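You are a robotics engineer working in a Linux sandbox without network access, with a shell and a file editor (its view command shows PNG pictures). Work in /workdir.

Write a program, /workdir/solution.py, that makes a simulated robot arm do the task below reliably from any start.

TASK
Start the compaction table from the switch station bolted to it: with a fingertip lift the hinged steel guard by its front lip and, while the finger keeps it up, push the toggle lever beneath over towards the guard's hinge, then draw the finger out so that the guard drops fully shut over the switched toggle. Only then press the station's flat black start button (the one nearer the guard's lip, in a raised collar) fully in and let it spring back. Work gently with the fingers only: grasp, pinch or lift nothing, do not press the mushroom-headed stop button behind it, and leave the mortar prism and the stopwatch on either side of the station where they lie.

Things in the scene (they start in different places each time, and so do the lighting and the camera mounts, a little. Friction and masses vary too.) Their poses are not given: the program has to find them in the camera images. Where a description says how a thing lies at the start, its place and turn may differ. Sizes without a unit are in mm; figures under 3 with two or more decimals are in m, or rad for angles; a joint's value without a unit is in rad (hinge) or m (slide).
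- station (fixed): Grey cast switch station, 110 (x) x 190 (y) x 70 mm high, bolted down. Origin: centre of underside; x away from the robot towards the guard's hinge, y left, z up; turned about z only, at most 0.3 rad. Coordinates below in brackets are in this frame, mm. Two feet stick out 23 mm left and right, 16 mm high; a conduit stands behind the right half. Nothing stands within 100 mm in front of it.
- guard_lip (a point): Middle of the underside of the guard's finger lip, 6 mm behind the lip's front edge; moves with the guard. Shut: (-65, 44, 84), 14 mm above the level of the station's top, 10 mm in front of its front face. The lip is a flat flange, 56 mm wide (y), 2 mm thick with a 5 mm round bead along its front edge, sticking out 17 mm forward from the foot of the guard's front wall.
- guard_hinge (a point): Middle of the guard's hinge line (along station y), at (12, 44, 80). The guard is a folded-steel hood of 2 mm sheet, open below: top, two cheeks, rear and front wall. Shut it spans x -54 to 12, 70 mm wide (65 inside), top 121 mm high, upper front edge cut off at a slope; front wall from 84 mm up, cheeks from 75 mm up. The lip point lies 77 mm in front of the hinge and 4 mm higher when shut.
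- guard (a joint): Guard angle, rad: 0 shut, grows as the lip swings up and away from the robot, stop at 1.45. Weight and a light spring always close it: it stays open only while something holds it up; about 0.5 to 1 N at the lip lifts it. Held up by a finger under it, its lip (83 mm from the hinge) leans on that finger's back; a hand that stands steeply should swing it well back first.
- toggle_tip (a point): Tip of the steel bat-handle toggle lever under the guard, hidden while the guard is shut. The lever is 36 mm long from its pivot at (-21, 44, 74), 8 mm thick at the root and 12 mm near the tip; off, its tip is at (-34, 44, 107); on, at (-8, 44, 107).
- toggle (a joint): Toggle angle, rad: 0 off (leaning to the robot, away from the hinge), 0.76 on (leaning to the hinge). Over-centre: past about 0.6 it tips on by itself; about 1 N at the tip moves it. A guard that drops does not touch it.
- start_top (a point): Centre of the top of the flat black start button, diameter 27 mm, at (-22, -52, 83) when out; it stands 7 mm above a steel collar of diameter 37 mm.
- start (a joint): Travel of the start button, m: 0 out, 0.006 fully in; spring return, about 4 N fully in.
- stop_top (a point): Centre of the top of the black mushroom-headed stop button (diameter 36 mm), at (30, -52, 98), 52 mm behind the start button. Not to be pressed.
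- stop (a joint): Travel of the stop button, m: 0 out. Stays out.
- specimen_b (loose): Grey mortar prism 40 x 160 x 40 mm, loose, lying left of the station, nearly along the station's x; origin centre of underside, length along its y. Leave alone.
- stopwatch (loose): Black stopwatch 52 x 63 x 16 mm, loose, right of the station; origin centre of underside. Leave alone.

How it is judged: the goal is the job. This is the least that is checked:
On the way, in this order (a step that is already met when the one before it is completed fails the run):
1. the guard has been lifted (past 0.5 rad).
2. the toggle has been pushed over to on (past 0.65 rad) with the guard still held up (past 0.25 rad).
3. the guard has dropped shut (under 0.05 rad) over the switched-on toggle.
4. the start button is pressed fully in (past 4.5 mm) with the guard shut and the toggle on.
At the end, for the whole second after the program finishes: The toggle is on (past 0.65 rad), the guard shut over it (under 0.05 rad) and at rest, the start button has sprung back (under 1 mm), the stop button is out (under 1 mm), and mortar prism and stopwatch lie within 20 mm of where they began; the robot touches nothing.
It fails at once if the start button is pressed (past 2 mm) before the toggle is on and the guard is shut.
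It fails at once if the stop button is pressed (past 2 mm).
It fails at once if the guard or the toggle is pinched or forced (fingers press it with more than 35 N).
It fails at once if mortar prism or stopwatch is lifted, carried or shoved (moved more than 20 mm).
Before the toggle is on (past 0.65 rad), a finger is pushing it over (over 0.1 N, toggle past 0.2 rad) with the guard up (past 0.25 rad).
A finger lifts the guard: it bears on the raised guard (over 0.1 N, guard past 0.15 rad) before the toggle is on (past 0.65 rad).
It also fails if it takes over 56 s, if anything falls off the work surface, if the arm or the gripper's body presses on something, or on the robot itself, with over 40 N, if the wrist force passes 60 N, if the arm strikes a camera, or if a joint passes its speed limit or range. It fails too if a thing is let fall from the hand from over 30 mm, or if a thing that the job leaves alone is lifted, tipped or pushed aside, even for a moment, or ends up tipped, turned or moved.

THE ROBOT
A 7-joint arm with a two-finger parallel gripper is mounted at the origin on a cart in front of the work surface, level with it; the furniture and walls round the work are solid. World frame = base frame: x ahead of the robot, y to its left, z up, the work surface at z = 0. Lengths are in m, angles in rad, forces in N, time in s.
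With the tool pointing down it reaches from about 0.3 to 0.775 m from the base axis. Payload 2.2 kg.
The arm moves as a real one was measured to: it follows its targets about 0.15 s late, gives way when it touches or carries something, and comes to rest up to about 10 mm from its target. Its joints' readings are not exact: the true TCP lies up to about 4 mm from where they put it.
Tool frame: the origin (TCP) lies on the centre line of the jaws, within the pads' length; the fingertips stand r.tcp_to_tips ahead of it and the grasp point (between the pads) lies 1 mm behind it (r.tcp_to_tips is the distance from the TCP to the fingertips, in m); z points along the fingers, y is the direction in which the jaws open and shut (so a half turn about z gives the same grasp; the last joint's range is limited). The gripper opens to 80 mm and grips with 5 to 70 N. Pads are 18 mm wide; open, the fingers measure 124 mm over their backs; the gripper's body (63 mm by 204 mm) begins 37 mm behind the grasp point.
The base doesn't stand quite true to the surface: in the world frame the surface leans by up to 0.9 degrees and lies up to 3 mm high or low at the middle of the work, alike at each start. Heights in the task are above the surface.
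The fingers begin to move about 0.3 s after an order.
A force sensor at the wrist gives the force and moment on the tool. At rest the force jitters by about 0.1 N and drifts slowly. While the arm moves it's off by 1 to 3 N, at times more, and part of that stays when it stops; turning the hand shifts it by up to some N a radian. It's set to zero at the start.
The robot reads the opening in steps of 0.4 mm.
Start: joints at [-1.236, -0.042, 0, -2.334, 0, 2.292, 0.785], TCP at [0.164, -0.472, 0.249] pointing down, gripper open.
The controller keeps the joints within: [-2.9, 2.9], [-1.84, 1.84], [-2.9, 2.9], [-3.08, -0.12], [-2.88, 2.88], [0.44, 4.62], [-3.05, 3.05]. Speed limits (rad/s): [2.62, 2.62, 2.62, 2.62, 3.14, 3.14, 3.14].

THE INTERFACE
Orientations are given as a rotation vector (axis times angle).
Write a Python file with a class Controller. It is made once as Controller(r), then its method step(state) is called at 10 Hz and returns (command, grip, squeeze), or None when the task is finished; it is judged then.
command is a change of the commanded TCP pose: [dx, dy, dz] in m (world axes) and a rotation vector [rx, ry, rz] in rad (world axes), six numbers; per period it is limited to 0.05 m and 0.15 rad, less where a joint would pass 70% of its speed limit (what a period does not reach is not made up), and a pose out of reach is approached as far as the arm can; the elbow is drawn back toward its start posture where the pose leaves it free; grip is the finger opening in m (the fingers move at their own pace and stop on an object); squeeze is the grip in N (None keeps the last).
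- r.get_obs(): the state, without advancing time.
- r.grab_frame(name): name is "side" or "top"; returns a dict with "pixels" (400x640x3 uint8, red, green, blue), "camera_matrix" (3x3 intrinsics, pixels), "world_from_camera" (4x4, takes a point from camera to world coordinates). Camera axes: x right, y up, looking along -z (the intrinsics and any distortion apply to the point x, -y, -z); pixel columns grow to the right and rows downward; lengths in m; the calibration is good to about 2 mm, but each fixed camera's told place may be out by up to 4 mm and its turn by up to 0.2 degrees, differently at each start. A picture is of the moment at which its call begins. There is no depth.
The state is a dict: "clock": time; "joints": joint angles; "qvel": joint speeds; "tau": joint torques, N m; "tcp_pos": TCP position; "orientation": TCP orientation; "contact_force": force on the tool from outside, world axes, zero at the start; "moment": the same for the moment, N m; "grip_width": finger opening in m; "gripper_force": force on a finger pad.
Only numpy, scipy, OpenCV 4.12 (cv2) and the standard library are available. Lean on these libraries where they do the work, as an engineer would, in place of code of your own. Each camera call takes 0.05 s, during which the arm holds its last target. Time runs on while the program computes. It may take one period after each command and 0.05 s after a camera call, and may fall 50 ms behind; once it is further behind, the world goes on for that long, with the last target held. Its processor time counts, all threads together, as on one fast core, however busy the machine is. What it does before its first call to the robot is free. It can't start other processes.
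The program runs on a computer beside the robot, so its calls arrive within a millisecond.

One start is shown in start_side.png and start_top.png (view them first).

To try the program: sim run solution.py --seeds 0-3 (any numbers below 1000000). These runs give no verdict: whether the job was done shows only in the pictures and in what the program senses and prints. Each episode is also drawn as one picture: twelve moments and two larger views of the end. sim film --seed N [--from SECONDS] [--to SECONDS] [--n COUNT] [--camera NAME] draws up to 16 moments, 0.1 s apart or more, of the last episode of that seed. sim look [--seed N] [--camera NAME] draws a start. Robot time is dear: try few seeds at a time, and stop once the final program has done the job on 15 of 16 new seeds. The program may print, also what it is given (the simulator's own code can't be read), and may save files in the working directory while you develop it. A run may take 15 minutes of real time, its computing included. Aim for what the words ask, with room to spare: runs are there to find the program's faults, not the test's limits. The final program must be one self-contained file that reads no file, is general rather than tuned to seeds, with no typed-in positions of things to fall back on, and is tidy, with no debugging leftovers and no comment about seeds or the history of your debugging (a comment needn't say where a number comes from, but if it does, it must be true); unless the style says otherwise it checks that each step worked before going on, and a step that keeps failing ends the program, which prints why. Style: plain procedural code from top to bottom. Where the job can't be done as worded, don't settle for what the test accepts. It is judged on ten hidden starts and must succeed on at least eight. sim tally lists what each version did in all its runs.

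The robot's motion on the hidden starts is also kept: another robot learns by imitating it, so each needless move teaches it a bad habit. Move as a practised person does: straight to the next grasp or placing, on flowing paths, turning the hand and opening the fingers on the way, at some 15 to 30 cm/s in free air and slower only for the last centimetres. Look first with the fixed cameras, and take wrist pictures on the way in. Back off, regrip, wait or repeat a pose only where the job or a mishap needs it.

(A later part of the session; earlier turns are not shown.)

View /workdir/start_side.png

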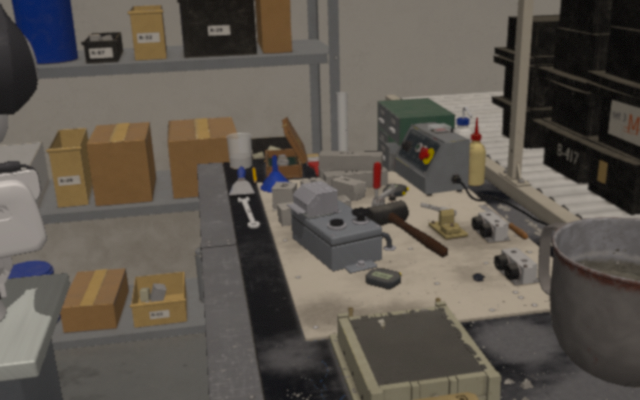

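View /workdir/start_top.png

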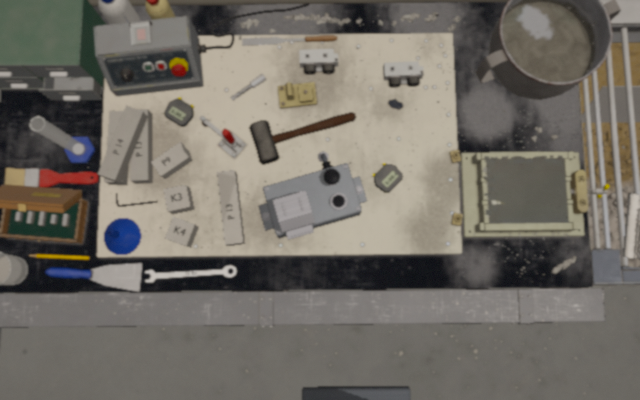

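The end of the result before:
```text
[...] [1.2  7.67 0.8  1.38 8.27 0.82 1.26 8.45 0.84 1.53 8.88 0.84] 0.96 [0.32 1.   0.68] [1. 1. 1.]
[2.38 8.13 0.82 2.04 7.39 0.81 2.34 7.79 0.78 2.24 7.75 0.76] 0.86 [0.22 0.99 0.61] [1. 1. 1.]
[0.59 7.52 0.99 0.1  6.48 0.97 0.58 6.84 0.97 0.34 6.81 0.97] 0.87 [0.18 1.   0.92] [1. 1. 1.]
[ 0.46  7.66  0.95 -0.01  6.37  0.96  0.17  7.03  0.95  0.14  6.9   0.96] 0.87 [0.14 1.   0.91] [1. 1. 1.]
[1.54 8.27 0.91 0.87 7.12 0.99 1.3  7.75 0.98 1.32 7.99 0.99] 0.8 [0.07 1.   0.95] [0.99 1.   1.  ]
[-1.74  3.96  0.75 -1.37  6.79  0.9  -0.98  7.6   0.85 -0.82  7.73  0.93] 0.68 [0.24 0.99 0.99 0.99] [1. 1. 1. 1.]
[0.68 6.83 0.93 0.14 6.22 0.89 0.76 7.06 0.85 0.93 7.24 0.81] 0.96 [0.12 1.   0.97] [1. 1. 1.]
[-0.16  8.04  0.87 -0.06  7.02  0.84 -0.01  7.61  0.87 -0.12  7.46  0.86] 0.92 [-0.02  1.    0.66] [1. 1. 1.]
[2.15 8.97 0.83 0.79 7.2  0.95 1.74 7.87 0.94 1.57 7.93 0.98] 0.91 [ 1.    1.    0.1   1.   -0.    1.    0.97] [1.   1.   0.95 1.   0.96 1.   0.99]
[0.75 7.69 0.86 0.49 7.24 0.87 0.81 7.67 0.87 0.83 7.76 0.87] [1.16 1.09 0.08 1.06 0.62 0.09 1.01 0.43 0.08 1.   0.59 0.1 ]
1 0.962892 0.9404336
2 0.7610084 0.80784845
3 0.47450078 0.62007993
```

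```bash
cd /workdir; python3 - <<'E'
s=open('solution.py').read()
def rep(a,b):
    global s
    assert a in s,a
    s=s.replace(a,b)
def cut(a,b,new):
    global s
    i=s.index(a);j=s.index(b,i);s=s[:i]+new+s[j:]
rep("HINGE = np.array([12, 44, 80]) * MM\n","")
cut("TOGGLE_ON_X =","TOGGLE_FORCE,",'''TOGGLE_ON_X = (-21, -8)   # fingertip x with the toggle on its far stop, mm
BUTTON_IN_Z = (79, 91)    # fingertip z with the button fully in, mm
MOVED, UNMOVED = 0.55, 0.8  # likeness to the first picture of a part that has moved, or has not
''')
cut("BUTTON_RIM =","STATION_EDGES =","")
rep("        GUARD_EDGES, BUTTON_RIM, arc((-22, -52, 77), 12.5, 200, 340),\n","""        arc((-22, -52, 83), 12.5, 20, 160), arc((-22, -52, 77), 12.5, 200, 340),
        line((-30, 9, 121), (8, 9, 121)), line((-30, 79, 121), (8, 79, 121)),
        line((12, 9, 95), (12, 9, 117)), line((-52, 9, 104), (-38, 9, 118)),
""")
rep("        line((16, 100, -50), (21, 100, -95)), line((-17, 100, -50), (-20, 100, -95))])}\n","""        line((16, 100, -50), (21, 100, -95), 8), line((-18.5, 100, -50), (-21.5, 100, -95), 3),
        line((17, -98, -48), (20, -98, -80))])}
# Points that enclose the shut guard and the released start button.
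GUARD_HULL = np.array([(x, y, z) for y in (9, 79)
                       for x, z in ((-71, 85), (-54, 78), (12, 78), (12, 121), (-35, 121), (-54, 102))]) * MM
BUTTON_HULL = arc((-22, -52, 83), 14)[:, :3]
""")
rep("the body's end from the side","the body's outline from the side")
rep('''"""The station's pose as each camera sees it."""''','''"""The station's pose as each camera sees it, and the side picture of it untouched."""''')
rep("            return seen\n",'            return {**seen, "first picture": side}\n')
cut("def guard_angle","# ---- Moving",'''def likeness(r, seen, hull):
    """How well a part's edges in the side camera agree with the first picture; 1 is unmoved.
    Only the edges' directions are compared, so the arm's shadow hardly matters."""
    first, now = seen["first picture"], grab(r, "side")
    outline = cv2.convexHull(project(first, to_world(seen["side"], hull)).round().astype(np.int32))
    mask = cv2.fillConvexPoly(np.zeros(first["image"].shape[:2], np.uint8), outline, 1)
    inside = cv2.dilate(mask, np.ones((3, 3))) > 0
    before, after = (np.hstack([cv2.Sobel(frame["image"], -1, *order, ksize=5)[inside] for order in ((1, 0), (0, 1))])
                     for frame in (first, now))
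    strength = np.linalg.norm(before, axis=1)
    cosines = np.sum(before * after, axis=1) / (strength * np.linalg.norm(after, axis=1) + 1e-6)
    return np.average(cosines, weights=strength ** 2)


''')
cut("    # Forget the lead","    return stopped,",'''    if stopped:
        # Forget the lead built up against the stop, so that the next move unloads it at once.
        arm.trim[:3] -= against * ((arm.trim - free_trim)[:3] @ against)
        arm.wanted = start_tracking(r, arm.station).wanted
''')
cut("        yield from follow(r, arm, LIFT_PATH)","    raise StepFailed(trouble)",'''        blocked, here = yield from push(r, arm, LIFT_PATH, [1, 0, 0], lambda tip: JAM_FORCE)
        if blocked or likeness(r, seen, GUARD_HULL) > MOVED:
            trouble = "the guard did not rise"
            yield from draw_out(r, arm, here)
            continue
        stopped, here = yield from push(r, arm, TOGGLE_PATH, [1, 0, 0],
                                        lambda tip: TOGGLE_FORCE if tip[0] > TOGGLE_ON_X[0] else JAM_FORCE)
        yield from draw_out(r, arm, here)
        if stopped and TOGGLE_ON_X[0] < here[0] < TOGGLE_ON_X[1]:
            return
        trouble = f"the toggle's stop was not felt in its place (fingertip at x = {here[0]:.0f} mm)"
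''')
rep('''def switch_toggle_on(''','''def draw_out(r, arm, here):
    """Back out and down, so that the guard rides on the finger until it is nearly shut."""
    way_out = [waypoint for waypoint in DRAW_OUT_PATH if waypoint[0] < here[0]]
    yield from follow(r, arm, [here, *way_out, DRAWN_OUT])


def switch_toggle_on(''')
rep("(-79, 44, 84, *LIFT, 70), DRAWN_OUT]","(-79, 44, 84, *LIFT, 70)]")
rep("guard_angle(r, seen) < GUARD_SHUT","likeness(r, seen, GUARD_HULL) > UNMOVED")
rep("button_travel(r, seen) > 3 * MM","likeness(r, seen, BUTTON_HULL) < UNMOVED")
rep('def confirm_guard_shut(r, arm, seen):\n','def confirm_guard_shut(r, arm, seen):\n    """The guard must look as it did at the start; it is given a moment to settle if not."""\n')
open('solution.py','w').write(s)
s=open('tail.py').read()
s=s.replace("guard_angle,button_travel,","likeness,None,")
cut("def guard_angle","def station_from","def likeness(*a):\n    v=_ga(*a);print('like %.2f'%v,end='; ');return v\n")
s=s.replace(""",'guard',round(_ga(r,r.seen),2) if 0 else ''""","")
open('tail.py','w').write(s)
E
cat solution.py tail.py > dev.py; sim run dev.py --seeds 20;  sim run dev.py --seeds 24-26; cat solution.py
```

```text
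seed 20: ran (13.45 s)
  peaks (forces smoothed over 0.04 s; joint_speed as a share of its limit): {'wrist_N': 10.93, 'joint_speed': 0.57}
  printed:
    station [0.6667, 0.0937, 0.0074, 0.0, 0.0, 0.0817] [1.7 3.6 7.4] 4; push False [-40.7  44.  108.5]; like 0.26; push True [-14.2  44.4 108.1]; like 0.99; push True [-14.1 -50.   85.1]; like 0.98; Done: toggle on, guard shut, start pressed and released.
seed 20 drawn, picture: /workdir/pics/film_31_20.png
1 run
seed 24: ran (13.15 s)
  peaks (forces smoothed over 0.04 s; joint_speed as a share of its limit): {'wrist_N': 11.88, 'joint_speed': 0.66}
  printed:
    station [0.6474, 0.0916, 0.0072, 0.0, 0.0, 0.0122] [ 4.  -6.5  7.2] 4; push False [-43.   44.3 107.8]; like 0.05; push True [-14.3  44.4 107.4]; like 1.00; push True [-15.9 -49.3  85.4]; like 1.00; Done: toggle on, guard shut, start pressed and released.
seed 25: ran (13.15 s)
  peaks (forces smoothed over 0.04 s; joint_speed as a share of its limit): {'wrist_N': 12.36, 'joint_speed': 0.66}
  printed:
    station [0.6531, 0.0588, 0.0075, 0.0, 0.0, -0.2217] [3.1 1.  7.5] 4; push False [-40.2  45.4 108.5]; like 0.03; push True [-13.8  44.3 107.4]; like 1.00; push True [-17.5 -48.9  85.6]; like 0.99; Done: toggle on, guard shut, start pressed and released.
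seed 26: ran (13.15 s)
  peaks (forces smoothed over 0.04 s; joint_speed as a share of its limit): {'wrist_N': 10.92, 'joint_speed': 0.69}
  printed:
    station [0.6438, 0.0899, 0.0071, 0.0, 0.0, 0.1434] [ 4.5 -3.8  7.1] 4; push False [-40.7  44.3 108.6]; like 0.02; push True [-14.3  44.1 108.1]; like 1.00; push True [-15.2 -50.   85.3]; like 0.99; Done: toggle on, guard shut, start pressed and released.
seed 24 drawn, picture: /workdir/pics/film_34_24.png
seed 25 drawn, picture: /workdir/pics/film_34_25.png
seed 26 drawn, picture: /workdir/pics/film_34_26.png
3 run
"""Start the compaction table: lift the guard, push the toggle on, let the guard shut, press start.

The station is found by fitting its edges in both fixed cameras. On the way in, the hand is
fitted in the same cameras, which cancels their mounting errors and the arm's reading error.
The nearly closed fingers then work as one fingertip, and both pushes end on a felt stop.

A pose is (x, y, z, rotation vector) in the world, in m. A place is the fingertip's
(x, y, z in mm, yaw, pitch below level) in the station's frame. A waypoint is a place
followed by the speed there, in mm/s.
"""
from types import SimpleNamespace

import cv2
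import numpy as np
from scipy.interpolate import CubicHermiteSpline, PchipInterpolator
from scipy.optimize import least_squares
from scipy.spatial.transform import Rotation

MM = 1e-3
PERIOD = 0.1
ATTEMPTS = 3
FINGER_GAP = 0.002
POSITION_GAIN, TURN_GAIN = 0.25, 0.15  # share of the tracking error made up each period
FULL_EDGE = 25.0                       # colour step that counts as a clear edge
MIN_MATCH = 0.5                        # least edge score of a believable fit

START_TOP = np.array([-22, -52, 83]) * MM
STATION_MIDDLE = np.array([0, 0, 85]) * MM

# A shallow hand keeps the raised lip on the fingers' backs, clear of the gripper's body.
LIFT = (0.0, np.radians(30))
# Turning left for the button swings the wide body away from the guard.
PRESS = (0.3, np.radians(40))
HALF_TURNED = tuple(np.add(LIFT, PRESS) / 2)

LOOK = (-120, 44, 71, *LIFT, 80)
GUARD_UP = (-36, 44, 106, *LIFT, 35)
DRAWN_OUT = (-90, 36, 85, *LIFT, 80)
OVER_BUTTON = (-20, -51, 103, *PRESS, 45)
LIFT_PATH = [LOOK, (-92, 44, 67, *LIFT, 80), (-69, 44, 68, *LIFT, 40),
             (-61, 44, 80, *LIFT, 50), (-55, 44, 97, *LIFT, 55), (-46, 44, 105, *LIFT, 45), GUARD_UP]
TOGGLE_PATH = [GUARD_UP, (-24, 44, 107, *LIFT, 13), (-15, 44, 109, *LIFT, 13), (-2, 44, 109, *LIFT, 13)]
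DRAW_OUT_PATH = [(-42, 44, 104, *LIFT, 80), (-62, 44, 93, *LIFT, 80), (-79, 44, 84, *LIFT, 70)]
BUTTON_PATH = [DRAWN_OUT, (-82, -12, 100, *HALF_TURNED, 150), (-46, -45, 109, *PRESS, 110), OVER_BUTTON]
PRESS_PATH = [OVER_BUTTON, (-18, -51, 93, *PRESS, 22), (-18, -51, 68, *PRESS, 18)]
LEAVE_PATH = [(-26, -51, 104, *PRESS, 110), (-48, -54, 138, *PRESS, 0)]

TOGGLE_ON_X = (-21, -8)   # fingertip x with the toggle on its far stop, mm
BUTTON_IN_Z = (79, 91)    # fingertip z with the button fully in, mm
MOVED, UNMOVED = 0.55, 0.8  # likeness to the first picture of a part that has moved, or has not
TOGGLE_FORCE, JAM_FORCE, BUTTON_FORCE = 4.0, 10.0, 7.5  # N


class StepFailed(Exception):
    """A step of the job did not work."""


# ---- Edge models: rows of (point in m, unit tangent), built from sizes in mm ----

def line(a, b, spacing=4):
    a, b = np.array(a, float), np.array(b, float)
    length = np.linalg.norm(b - a)
    points = np.linspace(a, b, int(length / spacing) + 2)
    return np.hstack([points * MM, np.tile((b - a) / length, (len(points), 1))])


def arc(centre, radius, first=0, last=360):
    angles = np.radians(np.arange(first, last, 12))
    cos, sin, zero = np.cos(angles), np.sin(angles), np.zeros(len(angles))
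    points = np.column_stack([cos, sin, zero]) * radius + centre
    return np.column_stack([points * MM, -sin, cos, zero])


STATION_EDGES = {
    "top": np.vstack([
        arc((-22, -52, 83), 12.5), arc((30, -52, 94), 17.5, 50, 310),
        line((55, -30, 69), (55, 85, 69)), line((-55, -85, 69), (-55, 5, 69)),
        line((-45, -95, 69), (45, -95, 69)), line((-45, 95, 69), (45, 95, 69)),
        line((-71, 20, 85), (-71, 68, 85)), line((12, 14, 121), (12, 74, 121)),
        line((-30, 9, 121), (8, 9, 121)), line((-30, 79, 121), (8, 79, 121))]),
    "side": np.vstack([
        arc((-22, -52, 83), 12.5, 20, 160), arc((-22, -52, 77), 12.5, 200, 340),
        line((-30, 9, 121), (8, 9, 121)), line((-30, 79, 121), (8, 79, 121)),
        line((12, 9, 95), (12, 9, 117)), line((-52, 9, 104), (-38, 9, 118)),
        line((-48, -95, 69), (48, -95, 69)), line((-54, 9, 80), (-54, 9, 100)),
        line((55, -93, 8), (55, -93, 50)), line((-55, -93, 8), (-55, -93, 50))])}
# In the tool frame: the fingers and the body's front from above, the body's outline from the side.
HAND_EDGES = {
    "top": np.vstack([edge for s in (-1, 1) for edge in (
        line((9, 16.5 * s, 4), (9, 16.5 * s, -6), 2), line((9, 8.5 * s, 4), (9, 8.5 * s, -10), 2),
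        line((8, 11 * s, 7), (8, 13 * s, 7), 1), line((9, 19 * s, -13), (10, 26 * s, -25), 2),
        line((14, 34 * s, -38), (14, 80 * s, -38), 8))]),
    "side": np.vstack([
        line((-8, 96, -37), (10, 96, -37), 2), line((14, -70, -38), (14, 85, -38), 16),
        line((16, 100, -50), (21, 100, -95), 8), line((-18.5, 100, -50), (-21.5, 100, -95), 3),
        line((17, -98, -48), (20, -98, -80))])}
# Points that enclose the shut guard and the released start button.
GUARD_HULL = np.array([(x, y, z) for y in (9, 79)
                       for x, z in ((-71, 85), (-54, 78), (12, 78), (12, 121), (-35, 121), (-54, 102))]) * MM
BUTTON_HULL = arc((-22, -52, 83), 14)[:, :3]


# ---- Seeing ----

def to_world(pose, points):
    return Rotation.from_rotvec(pose[3:]).apply(points) + pose[:3]


def to_local(pose, points):
    return Rotation.from_rotvec(pose[3:]).apply(points - pose[:3], inverse=True)


def grab(r, name):
    frame = r.grab_frame(name)
    return {**frame, "image": frame["pixels"].astype(np.float32)}


def project(frame, points):
    view = frame["world_from_camera"]
    local = (points - view[:3, 3]) @ view[:3, :3] * [1, -1, -1]
    pixels = local @ frame["camera_matrix"].T
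    return pixels[:, :2] / pixels[:, 2:]


def back_project(frame, pixel, height):
    view = frame["world_from_camera"]
    ray = view[:3, :3] @ (np.linalg.solve(frame["camera_matrix"], [*pixel, 1]) * [1, -1, -1])
    return view[:3, 3] + ray * (height - view[2, 3]) / ray[2]


def edge_profiles(frame, pose, edges, offsets):
    """Pixels and normals of the model's edges, and the colour step at offsets along each normal."""
    pixels = project(frame, to_world(pose, edges[:, :3]))
    along = project(frame, to_world(pose, edges[:, :3] + MM * edges[:, 3:])) - pixels
    normals = along[:, ::-1] * [1, -1] / np.linalg.norm(along, axis=1, keepdims=True)
    colours = []
    for side in (0.7, -0.7):
        spots = pixels[:, None] + normals[:, None] * (offsets + side)[:, None]
        colours.append(cv2.remap(frame["image"], spots.astype(np.float32), None, cv2.INTER_CUBIC))
    return pixels, normals, np.linalg.norm(colours[0] - colours[1], axis=2)


def edge_score(frame, pose, edges, slack=0.0):
    """From 0 to 1: how much of the model lies on clear edges, give or take slack pixels."""
    strength = edge_profiles(frame, pose, edges, np.unique([-slack, 0, slack]))[2].max(axis=1)
    return np.minimum(strength / FULL_EDGE, 1).mean()


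def fit_edges(frame, pose, edges, free):
    """Refine the free components of a pose so that the model lies on the picture's edges."""
    pose = pose.copy()
    for reach in (2.0, 1.5):
        offsets = np.linspace(-reach, reach, 31)
        pixels, normals, strength = edge_profiles(frame, pose, edges, offsets)
        peak = offsets[strength.argmax(axis=1)]
        weights = np.minimum(strength.max(axis=1) / FULL_EDGE, 1) * (abs(peak) < reach)
        found = pixels + normals * peak[:, None]

        def misfit(values):
            pose[free] = values
            return weights * np.sum((project(frame, to_world(pose, edges[:, :3])) - found) * normals, axis=1)

        pose[free] = least_squares(misfit, pose[free], loss="soft_l1", f_scale=0.3, ftol=1e-4).x
    return pose


def search_and_fit(frame, pose, edges, axes, span):
    """Find the model within span of a pose along two world axes."""
    shifts = np.arange(-span, span + MM, 2 * MM)
    first, second = np.eye(6)[axes]
    trials = [pose + a * first + b * second for a in shifts for b in shifts]
    return fit_edges(frame, max(trials, key=lambda trial: edge_score(frame, trial, edges)), edges, axes)


def station_guesses(top):
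    """Station poses that put the start button on a dark disc in a bright ring."""
    grey = np.log(cv2.cvtColor(top["image"], cv2.COLOR_RGB2GRAY) + 10)
    pixel_size = (top["world_from_camera"][2, 3] - START_TOP[2]) / top["camera_matrix"][0, 0]
    radius = np.hypot(*np.mgrid[-14:15, -14:15]) * pixel_size
    disc, ring = radius < 0.010, (radius > 0.016) & (radius < 0.020)
    contrast = cv2.erode(grey, ring.astype(np.uint8)) - cv2.dilate(grey, disc.astype(np.uint8))
    rows, columns = np.nonzero((contrast == cv2.dilate(contrast, np.ones((9, 9)))) & (contrast > 0.05))
    guesses = []
    for i in np.argsort(-contrast[rows, columns])[:6]:
        button = back_project(top, (columns[i], rows[i]), START_TOP[2])
        for yaw in np.linspace(-0.36, 0.36, 25):
            guesses.append(np.r_[button - Rotation.from_euler("z", yaw).apply(START_TOP), 0, 0, yaw])
    return guesses


def find_station(r):
    """The station's pose as each camera sees it, and the side picture of it untouched."""
    for _ in range(ATTEMPTS):
        top, side = grab(r, "top"), grab(r, "side")
        guesses = station_guesses(top)
        if not guesses:
            continue
        best = max(guesses, key=lambda guess: edge_score(top, guess, STATION_EDGES["top"], 0.7))
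        seen = {"top": fit_edges(top, best, STATION_EDGES["top"], [0, 1, 5])}
        seen["side"] = search_and_fit(side, seen["top"], STATION_EDGES["side"], [0, 2], 0.020)
        if all(edge_score(frame, seen[name], STATION_EDGES[name]) > MIN_MATCH
               for name, frame in (("top", top), ("side", side))):
            return {**seen, "first picture": side}
    raise StepFailed("the station was not found in the pictures")


def station_from_hand(r, seen):
    """The station's pose in the arm's own readings: each camera's error is taken from where it
    sees the hand, and the two corrected lines of sight are crossed."""
    for _ in range(ATTEMPTS):
        rows, values, scores = [], [], []
        for name, axes in (("top", [0, 1]), ("side", [0, 2])):
            state = r.get_obs()
            frame = grab(r, name)
            reported = np.r_[state["tcp_pos"], state["orientation"]]
            hand = search_and_fit(frame, reported, HAND_EDGES[name], axes, 0.012)
            ray = to_world(seen[name], STATION_MIDDLE) - frame["world_from_camera"][:3, 3]
            across = np.eye(3) - np.outer(ray, ray) / (ray @ ray)
            rows.append(across)
            values.append(across @ (seen[name] - hand + reported)[:3])
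            scores.append(edge_score(frame, hand, HAND_EDGES[name]))
        origin, misfit = np.linalg.lstsq(np.vstack(rows), np.hstack(values), rcond=None)[:2]
        if min(scores) > MIN_MATCH and np.sqrt(misfit[0]) < 5 * MM:
            return np.r_[origin, seen["top"][3:]]
    raise StepFailed("the two cameras do not agree on where the hand is")


def likeness(r, seen, hull):
    """How well a part's edges in the side camera agree with the first picture; 1 is unmoved.
    Only the edges' directions are compared, so the arm's shadow hardly matters."""
    first, now = seen["first picture"], grab(r, "side")
    outline = cv2.convexHull(project(first, to_world(seen["side"], hull)).round().astype(np.int32))
    mask = cv2.fillConvexPoly(np.zeros(first["image"].shape[:2], np.uint8), outline, 1)
    inside = cv2.dilate(mask, np.ones((3, 3))) > 0
    before, after = (np.hstack([cv2.Sobel(frame["image"], -1, *order, ksize=5)[inside] for order in ((1, 0), (0, 1))])
                     for frame in (first, now))
    strength = np.linalg.norm(before, axis=1)
    cosines = np.sum(before * after, axis=1) / (strength * np.linalg.norm(after, axis=1) + 1e-6)
    return np.average(cosines, weights=strength ** 2)


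# ---- Moving: generators that yield one command per period ----

def fingertip(r, station):
    """Where the fingertip is in the station's frame, in mm."""
    state = r.get_obs()
    tcp = np.r_[state["tcp_pos"], state["orientation"]]
    return to_local(station, to_world(tcp, [0, 0, r.tcp_to_tips])) / MM


def start_tracking(r, station):
    """What is remembered between commands: the last target, the last three wanted poses and
    the trim that makes up for the arm's sag and friction."""
    state = r.get_obs()
    here = state["tcp_pos"], Rotation.from_rotvec(state["orientation"])
    return SimpleNamespace(station=station, target=here, wanted=[here] * 3, trim=np.zeros(6))


def command_for(r, arm, place):
    """The command that sends the fingertip to a place."""
    state = r.get_obs()
    rotation = Rotation.from_euler("ZYX", [arm.station[5] + place[3], place[4] - np.pi / 2, np.pi])
    position = to_world(arm.station, place[:3] * MM) - rotation.apply([0, 0, r.tcp_to_tips])
    # The arm runs late, so it is compared with what was wanted a little earlier.
    due_position = 0.3 * arm.wanted[0][0] + 0.7 * arm.wanted[1][0]
    due_rotation = arm.wanted[1][1]
    arm.trim += np.r_[
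        POSITION_GAIN * (due_position - state["tcp_pos"]),
        TURN_GAIN * (due_rotation * Rotation.from_rotvec(state["orientation"]).inv()).as_rotvec()]
    arm.wanted = arm.wanted[1:] + [(position, rotation)]
    previous = arm.target
    arm.target = position + arm.trim[:3], Rotation.from_rotvec(arm.trim[3:]) * rotation
    change = np.r_[arm.target[0] - previous[0], (arm.target[1] * previous[1].inv()).as_rotvec()]
    return change, FINGER_GAP, None


def follow(r, arm, waypoints, stop=lambda: False):
    """Run smoothly through the waypoints. Returns True if stop() ended the move early."""
    waypoints = np.array(waypoints, float)
    lengths = np.linalg.norm(np.diff(waypoints[:, :3], axis=0), axis=1)
    distances, speeds = np.r_[0, np.cumsum(lengths)], waypoints[:, 5]
    times = np.r_[0, np.cumsum(2 * lengths / (speeds[:-1] + speeds[1:]))]
    path = PchipInterpolator(distances, waypoints[:, :5])
    progress = CubicHermiteSpline(times, distances, speeds)
    for time in np.linspace(0, times[-1], round(times[-1] / PERIOD) + 1)[1:]:
        yield command_for(r, arm, path(progress(time)))
        if stop():
            return True
    return False


def push(r, arm, waypoints, direction, force_limit):
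    """Follow the waypoints until the force against a station direction passes force_limit(tip).
    Returns whether it did, and the waypoint at which the fingertip then stands."""
    against = -Rotation.from_rotvec(arm.station[3:]).apply(direction)
    free_trim = arm.trim.copy()
    forces = [r.get_obs()["contact_force"] @ against]

    def resisted():
        forces.append(r.get_obs()["contact_force"] @ against)
        return forces[-1] - np.median(forces[:3]) > force_limit(fingertip(r, arm.station))

    stopped = yield from follow(r, arm, waypoints, resisted)
    if stopped:
        # Forget the lead built up against the stop, so that the next move unloads it at once.
        arm.trim[:3] -= against * ((arm.trim - free_trim)[:3] @ against)
        arm.wanted = start_tracking(r, arm.station).wanted
    return stopped, (*fingertip(r, arm.station), *waypoints[-1][3:5], 30)


def ease(u, first, last):
    v = np.clip((u - first) / (last - first), 0, 1)
    return v * v * (3 - 2 * v)


def approach_path(r, station):
    """A curve round the base to the front of the guard. The hand tilts while it still points
    away from the base, where the straightening wrist does not swing the elbow, and then turns."""
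    start = to_world(station, fingertip(r, station) * MM)
    away = start + 0.46 * np.array([-start[1], start[0], 0]) / np.hypot(*start[:2])
    corner, end = to_world(station, np.array([(-185, 42, 78), LOOK[:3]]) * MM)
    u = np.linspace(0, 1, 21)
    points = CubicHermiteSpline([0, 1], [start, end], [3 * (away - start), 3 * (end - corner)])(u)
    yaw = (np.arctan2(points[:, 1], points[:, 0]) - station[5]) * (1 - ease(u, 0.45, 0.88))
    pitch = np.pi / 2 + (LIFT[1] - np.pi / 2) * ease(u, -0.02, 0.7)
    speed = np.interp(u, [0, 0.05, 0.1, 0.55, 0.85, 1], [0, 240, 280, 280, 110, LOOK[5]])
    return np.column_stack([to_local(station, points) / MM, yaw, pitch, speed])


# ---- The job ----

def draw_out(r, arm, here):
    """Back out and down, so that the guard rides on the finger until it is nearly shut."""
    way_out = [waypoint for waypoint in DRAW_OUT_PATH if waypoint[0] < here[0]]
    yield from follow(r, arm, [here, *way_out, DRAWN_OUT])


def switch_toggle_on(r, arm, seen):
    """Lift the guard, push the toggle over to its stop and draw the finger out."""
    for attempt in range(ATTEMPTS):
        if attempt:
            yield from follow(r, arm, [DRAWN_OUT, (*LOOK[:5], 0)])
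        arm.station = station_from_hand(r, seen)
        blocked, here = yield from push(r, arm, LIFT_PATH, [1, 0, 0], lambda tip: JAM_FORCE)
        if blocked or likeness(r, seen, GUARD_HULL) > MOVED:
            trouble = "the guard did not rise"
            yield from draw_out(r, arm, here)
            continue
        stopped, here = yield from push(r, arm, TOGGLE_PATH, [1, 0, 0],
                                        lambda tip: TOGGLE_FORCE if tip[0] > TOGGLE_ON_X[0] else JAM_FORCE)
        yield from draw_out(r, arm, here)
        if stopped and TOGGLE_ON_X[0] < here[0] < TOGGLE_ON_X[1]:
            return
        trouble = f"the toggle's stop was not felt in its place (fingertip at x = {here[0]:.0f} mm)"
    raise StepFailed(trouble)


def confirm_guard_shut(r, arm, seen):
    """The guard must look as it did at the start; it is given a moment to settle if not."""
    for _ in range(ATTEMPTS):
        if likeness(r, seen, GUARD_HULL) > UNMOVED:
            return
        for _ in range(2):
            yield command_for(r, arm, np.array(DRAWN_OUT[:5]))
    raise StepFailed("the guard did not drop shut")


def press_start(r, arm):
    """Press the start button to its stop and lift the hand clear."""
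    yield from follow(r, arm, BUTTON_PATH)
    for _ in range(ATTEMPTS):
        stopped, here = yield from push(r, arm, PRESS_PATH, [0, 0, -1], lambda tip: BUTTON_FORCE)
        if stopped and BUTTON_IN_Z[0] < here[2] < BUTTON_IN_Z[1]:
            yield from follow(r, arm, [here, *LEAVE_PATH])
            return
        yield from follow(r, arm, [here, OVER_BUTTON])
    raise StepFailed(f"the start button's stop was not felt in its place (fingertip at z = {here[2]:.0f} mm)")


def job(r):
    seen = find_station(r)
    station = seen["top"].copy()
    station[2] = seen["side"][2]
    arm = start_tracking(r, station)
    yield from follow(r, arm, approach_path(r, station))
    yield from switch_toggle_on(r, arm, seen)
    yield from confirm_guard_shut(r, arm, seen)
    yield from press_start(r, arm)
    if likeness(r, seen, BUTTON_HULL) < UNMOVED:
        raise StepFailed("the start button was not seen to spring back")
    print("Done: toggle on, guard shut, start pressed and released.")


class Controller:
    def __init__(self, r):
        self.commands = job(r)

    def step(self, state):
        try:
            return next(self.commands, None)
        except StepFailed as failure:
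            print("Stopped:", failure)
            return None
```

```bash
cd /workdir; sim run solution.py --seeds 100-107 | grep -v drawn; python3 - <<'E'
from solution import *
import glob,pickle
for f in sorted(glob.glob('data/r*.pkl')):
    log,fr,arm=pickle.load(open(f,'rb'))
    if log[-1][0]['clock']<20: continue
    L=[]
    for k in(7,10):
        F=fr[k][2];p=arm['seen']['side'];cc=project(F,to_world(p,[[-.021,.044,.085]]))[0].astype(int)-30
        im=cv2.resize(F['pixels'][cc[1]:cc[1]+60,cc[0]:cc[0]+60,::-1],None,fx=12,fy=12,interpolation=cv2.INTER_CUBIC)
        L.append(cv2.convertScaleAbs(im,alpha=2.2,beta=-90))
    cv2.imwrite('T.png',np.hstack(L))
    for st,pl,S,c in log:
        if -37<pl[0]<-8 and pl[1]>40: print(round(st['clock'],1),round(pl[0]),Rotation.from_rotvec(S[3:]).inv().apply(st['contact_force'])[0].round(1),end=' | ')
E
```

View /workdir/T.png

```text
seed 100: ran (13.25 s)
  peaks (forces smoothed over 0.04 s; joint_speed as a share of its limit): {'wrist_N': 11.73, 'joint_speed': 0.68}
  printed:
    Done: toggle on, guard shut, start pressed and released.
seed 101: ran (13.45 s)
  peaks (forces smoothed over 0.04 s; joint_speed as a share of its limit): {'wrist_N': 10.82, 'joint_speed': 0.5}
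  printed:
    Done: toggle on, guard shut, start pressed and released.
seed 102: ran (13.35 s)
  peaks (forces smoothed over 0.04 s; joint_speed as a share of its limit): {'wrist_N': 11.29, 'joint_speed': 0.66}
  printed:
    Done: toggle on, guard shut, start pressed and released.
seed 103: ran (13.25 s)
  peaks (forces smoothed over 0.04 s; joint_speed as a share of its limit): {'wrist_N': 11.79, 'joint_speed': 0.55}
  printed:
    Done: toggle on, guard shut, start pressed and released.
seed 104: ran (13.05 s)
  peaks (forces smoothed over 0.04 s; joint_speed as a share of its limit): {'wrist_N': 9.98, 'joint_speed': 0.57}
  printed:
    Done: toggle on, guard shut, start pressed and released.
seed 105: ran (13.25 s)
  peaks (forces smoothed over 0.04 s; joint_speed as a share of its limit): {'wrist_N': 11.35, 'joint_speed': 0.67}
  printed:
    Done: toggle on, guard shut, start pressed and released.
seed 106: ran (13.05 s)
  peaks (forces smoothed over 0.04 s; joint_speed as a share of its limit): {'wrist_N': 9.33, 'joint_speed': 0.56}
  printed:
    Done: toggle on, guard shut, start pressed and released.
seed 107: ran (13.35 s)
  peaks (forces smoothed over 0.04 s; joint_speed as a share of its limit): {'wrist_N': 8.72, 'joint_speed': 0.52}
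  printed:
    Done: toggle on, guard shut, start pressed and released.
8 run
5.8 -36 -1.7 | 9.6 -36 -1.4 | 9.7 -33 -2.0 | 9.8 -30 -1.7 | 9.9 -27 -3.6 | 10.0 -25 -3.4 | 10.1 -24 -2.3 | 10.2 -23 -2.8 | 10.3 -21 -2.5 | 10.4 -20 -2.0 | 10.5 -19 -2.0 | 10.6 -18 -1.3 | 10.7 -16 -1.9 | 10.8 -15 -2.1 | 10.9 -14 -1.9 | 11.0 -21 -8.9 | 11.1 -25 -9.5 | 11.2 -31 -0.5 | 15.0 -36 -1.1 | 15.1 -33 -1.8 | 15.2 -30 -1.8 | 15.3 -27 -1.7 | 15.4 -25 -2.7 | 15.6 -24 -2.1 | 15.7 -23 -1.9 | 15.8 -21 -1.9 | 15.8 -20 -1.5 | 15.9 -19 -1.9 | 16.1 -18 -1.4 | 16.1 -16 -1.5 | 16.2 -15 -1.6 | 16.4 -14 -1.6 | 16.4 -12 -1.8 | 16.6 -11 -1.7 | 16.6 -10 -2.2 | 16.8 -17 -7.6 | 16.9 -21 -7.3 | 16.9 -26 -1.6 | 17.1 -32 -1.0 |
```

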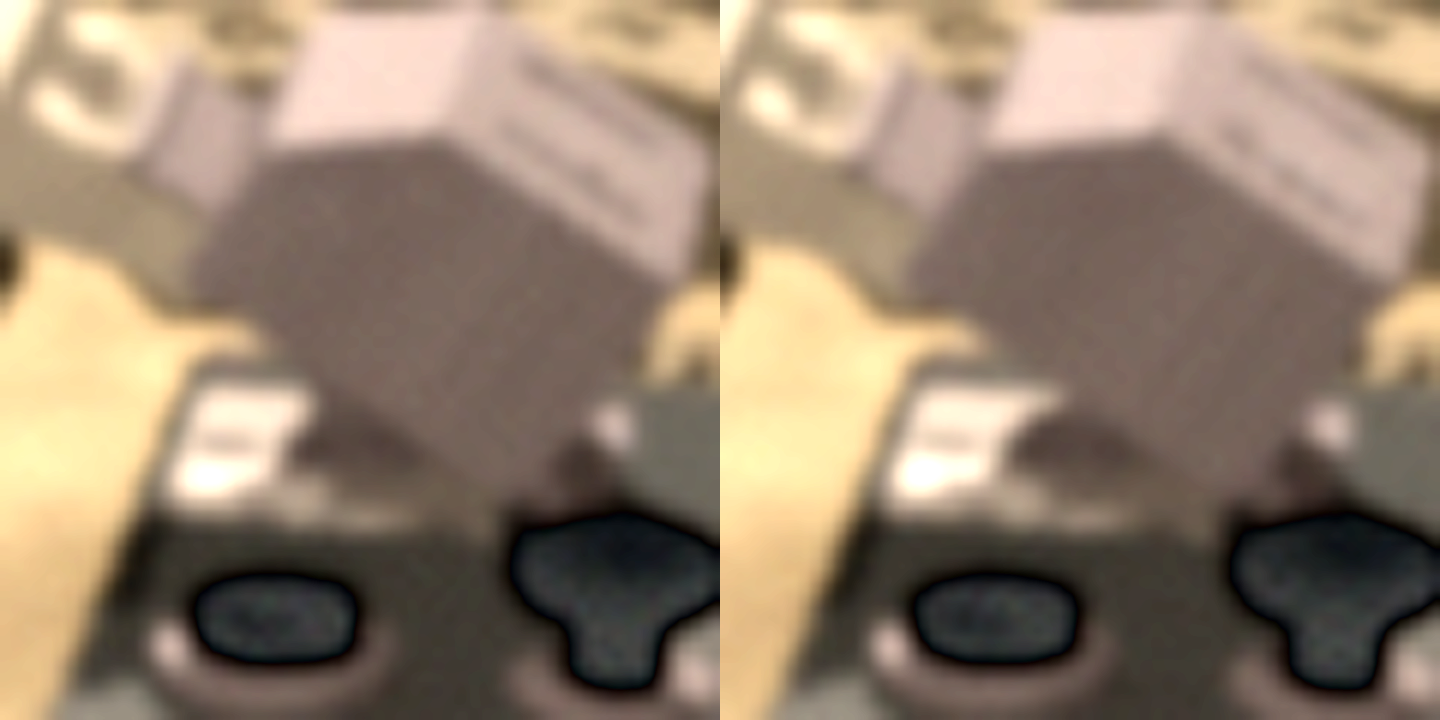

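```bash
cd /workdir; sim run solution.py --seeds 108-115 | tee out.txt | grep -v drawn; sim tally; cp $(grep -o '/workdir/pics/film_[0-9]*_113.png' out.txt) T.png
```

View /workdir/T.png

```text
seed 108: ran (13.25 s)
  peaks (forces smoothed over 0.04 s; joint_speed as a share of its limit): {'wrist_N': 11.68, 'joint_speed': 0.6}
  printed:
    Done: toggle on, guard shut, start pressed and released.
seed 109: ran (13.05 s)
  peaks (forces smoothed over 0.04 s; joint_speed as a share of its limit): {'wrist_N': 12.37, 'joint_speed': 0.59}
  printed:
    Done: toggle on, guard shut, start pressed and released.
seed 110: ran (13.55 s)
  peaks (forces smoothed over 0.04 s; joint_speed as a share of its limit): {'wrist_N': 10.22, 'joint_speed': 0.61}
  printed:
    Done: toggle on, guard shut, start pressed and released.
seed 111: ran (10.5 s)
  peaks (forces smoothed over 0.04 s; joint_speed as a share of its limit): {'wrist_N': 6.86, 'joint_speed': 0.62}
  printed:
    Stopped: the guard did not drop shut
seed 112: ran (13.65 s)
  peaks (forces smoothed over 0.04 s; joint_speed as a share of its limit): {'wrist_N': 12.04, 'joint_speed': 0.68}
  printed:
    Done: toggle on, guard shut, start pressed and released.
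seed 113: ran (13.15 s)
  peaks (forces smoothed over 0.04 s; joint_speed as a share of its limit): {'wrist_N': 9.32, 'joint_speed': 0.62}
  printed:
    Done: toggle on, guard shut, start pressed and released.
seed 114: ran (13.15 s)
  peaks (forces smoothed over 0.04 s; joint_speed as a share of its limit): {'wrist_N': 10.72, 'joint_speed': 0.56}
  printed:
    Done: toggle on, guard shut, start pressed and released.
seed 115: ran (13.35 s)
  peaks (forces smoothed over 0.04 s; joint_speed as a share of its limit): {'wrist_N': 9.62, 'joint_speed': 0.53}
  printed:
    Done: toggle on, guard shut, start pressed and released.
8 run
version 1, probe.py: 12 runs, on seeds 0-11; peak wrist force 0 N, highest fall 0 mm, largest shift of a thing to be left alone 0 mm
version 2, probe2.py: 2 runs, on seeds 0-1; peak wrist force 2 N, highest fall 0 mm, largest shift of a thing to be left alone 0 mm
version 3, dev.py: 6 runs, on seeds 0-5; peak wrist force 2 N, highest fall 0 mm, largest shift of a thing to be left alone 0 mm
version 4, dev.py: 1 runs, on seeds 0; peak wrist force 16 N, highest fall 0 mm, largest shift of a thing to be left alone 0 mm
version 5, dev.py: 3 runs, on seeds 4-5,10; peak wrist force 14 N, highest fall 0 mm, largest shift of a thing to be left alone 0 mm
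version 6, dev.py: 2 runs, on seeds 10-11; peak wrist force 13 N, highest fall 0 mm, largest shift of a thing to be left alone 0 mm
version 7, dev.py: 3 runs, on seeds 20-22; peak wrist force 12 N, highest fall 0 mm, largest shift of a thing to be left alone 0 mm
version 8, fault.py: 1 runs, on seeds 23; peak wrist force 14 N, highest fall 0 mm, largest shift of a thing to be left alone 0 mm
version 9, dev.py: 4 runs, on seeds 20,24-26; peak wrist force 12 N, highest fall 0 mm, largest shift of a thing to be left alone 0 mm
version 10, solution.py as it stands: 16 runs, on seeds 100-115; peak wrist force 12 N, highest fall 0 mm, largest shift of a thing to be left alone 0 mm
```

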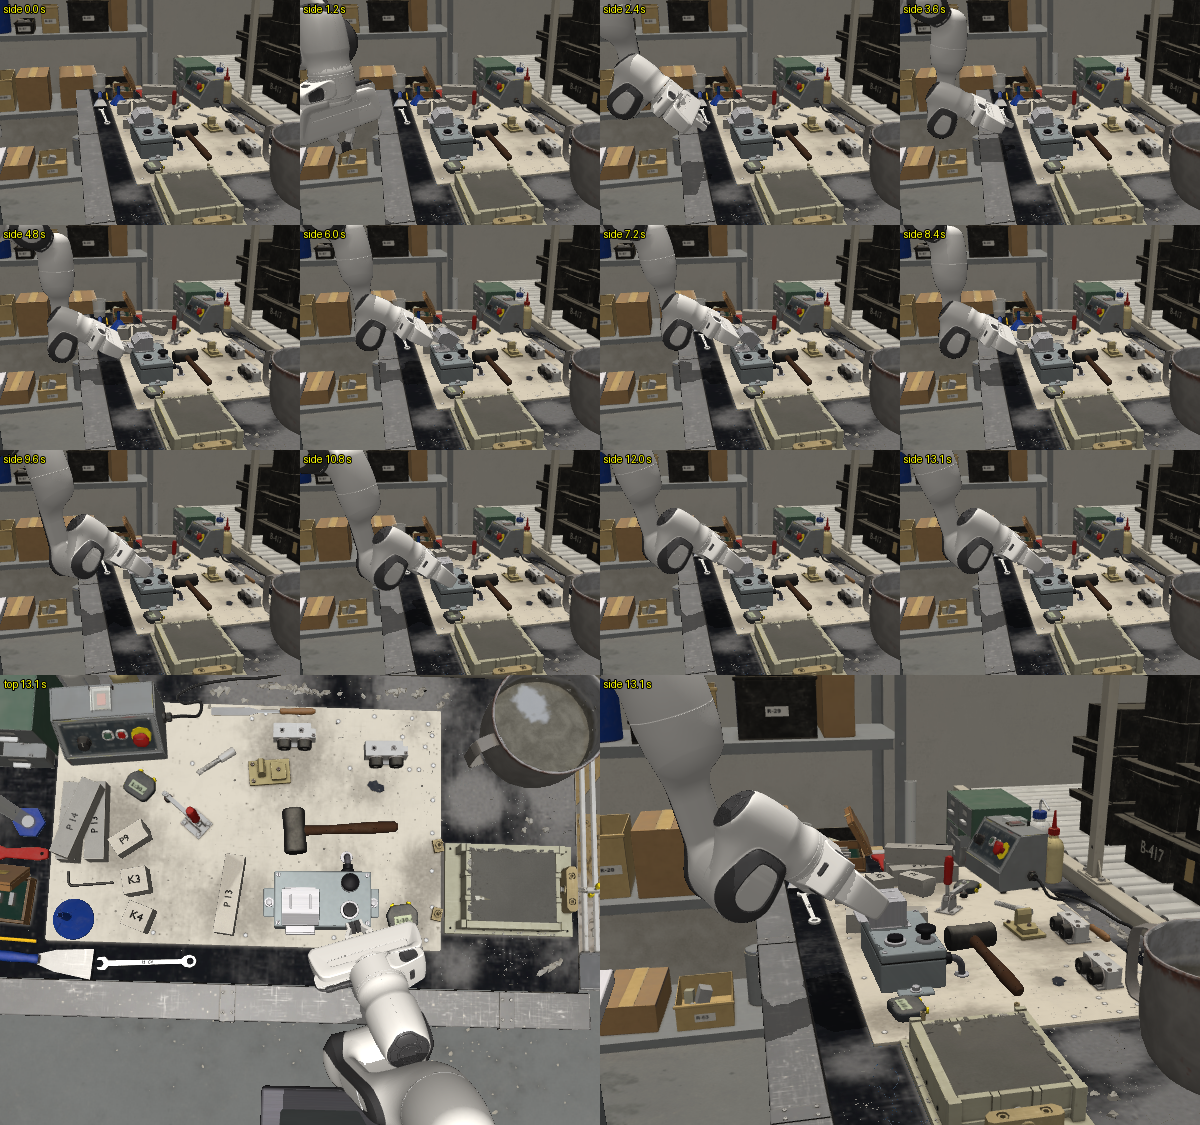

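```bash
cd /workdir; python3 - <<'E'
import cv2,glob,numpy as np
im=cv2.imread(glob.glob('pics/film_*_111.png')[0])
a=cv2.resize(im[820:1020,220:420],None,fx=4,fy=4,interpolation=cv2.INTER_CUBIC);b=cv2.resize(im[820:1020,770:970],None,fx=4,fy=4,interpolation=cv2.INTER_CUBIC)
cv2.imwrite('T.png',np.hstack([a,b]))
E
cp pics/film_*_111.png S.png
```

View /workdir/T.png

View /workdir/S.png

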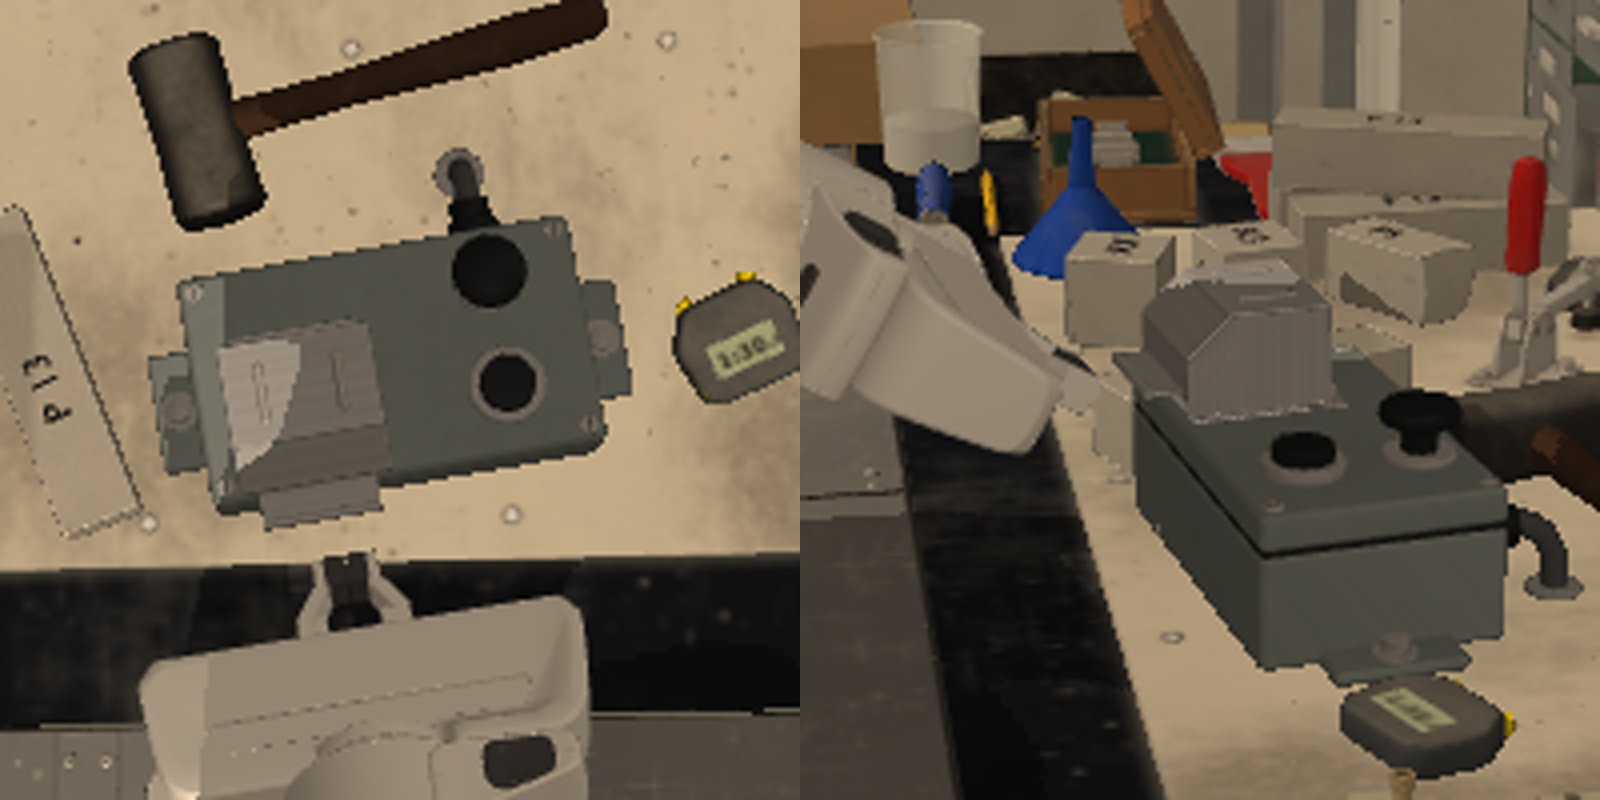

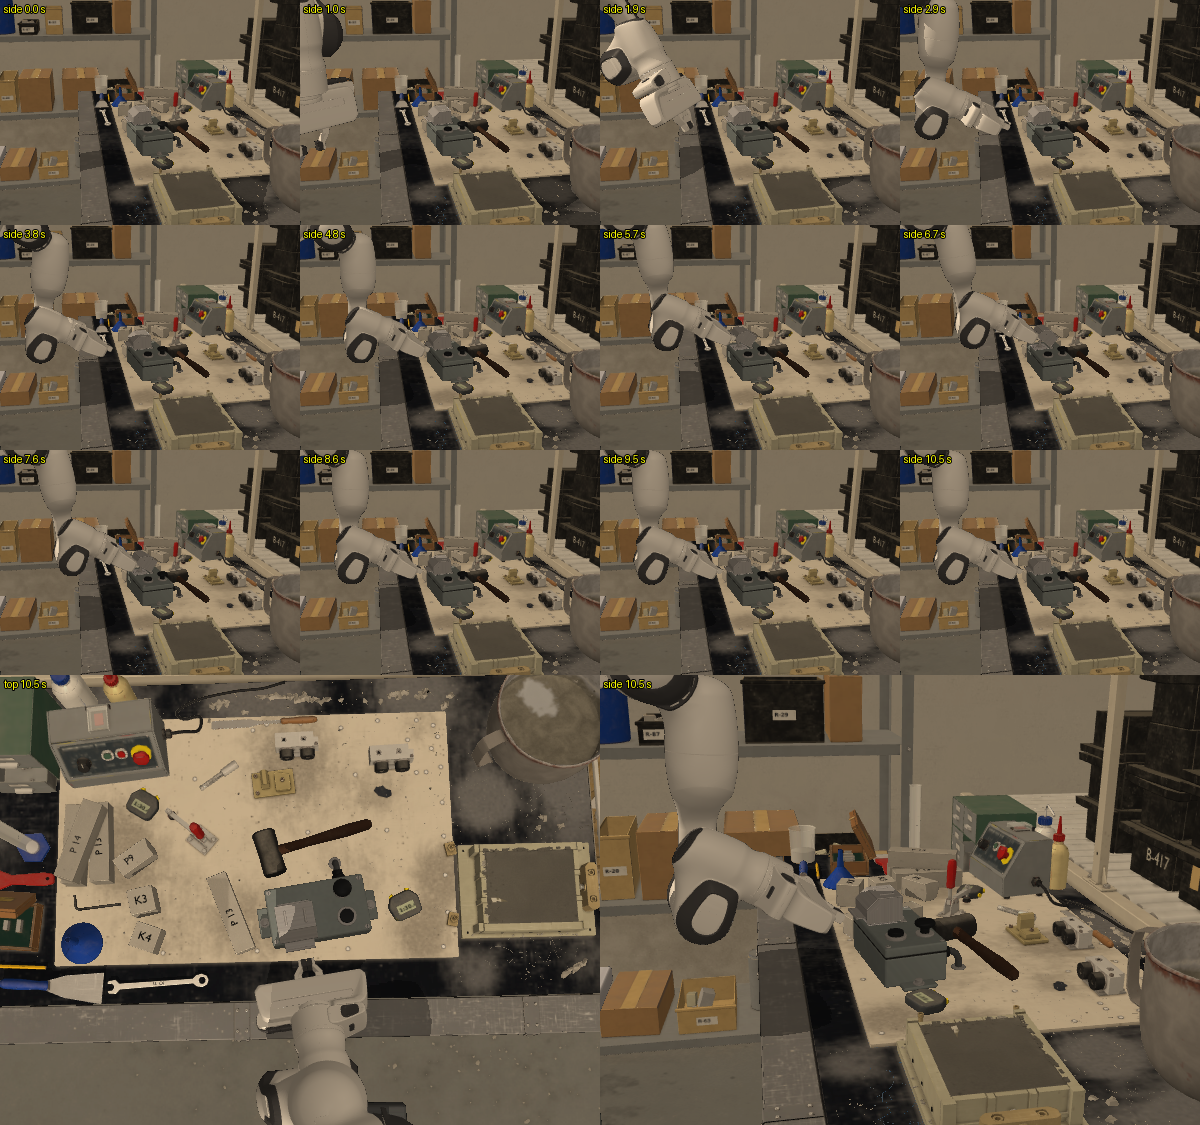

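```bash
cd /workdir; cp solution.py /tmp/tested.py
sed -i "s/Only the edges' directions are compared, so the arm's shadow hardly matters\./Only the edges' directions are compared, though a hard shadow on the part still lowers it./" solution.py
diff /tmp/tested.py solution.py; python3 -c "import solution"; rm -rf dev.py fault.py probe*.py vis.py ana.py crop.py rect.py hf.py fr.py g.py t.py mom*.py show.py kin.py clr.py tail.py out.txt T.png S.png Z.png data __pycache__; ls
```

```text
230c230
<     Only the edges' directions are compared, so the arm's shadow hardly matters."""
---
>     Only the edges' directions are compared, though a hard shadow on the part still lowers it."""
pics
solution.py
start_side.png
start_top.png
```

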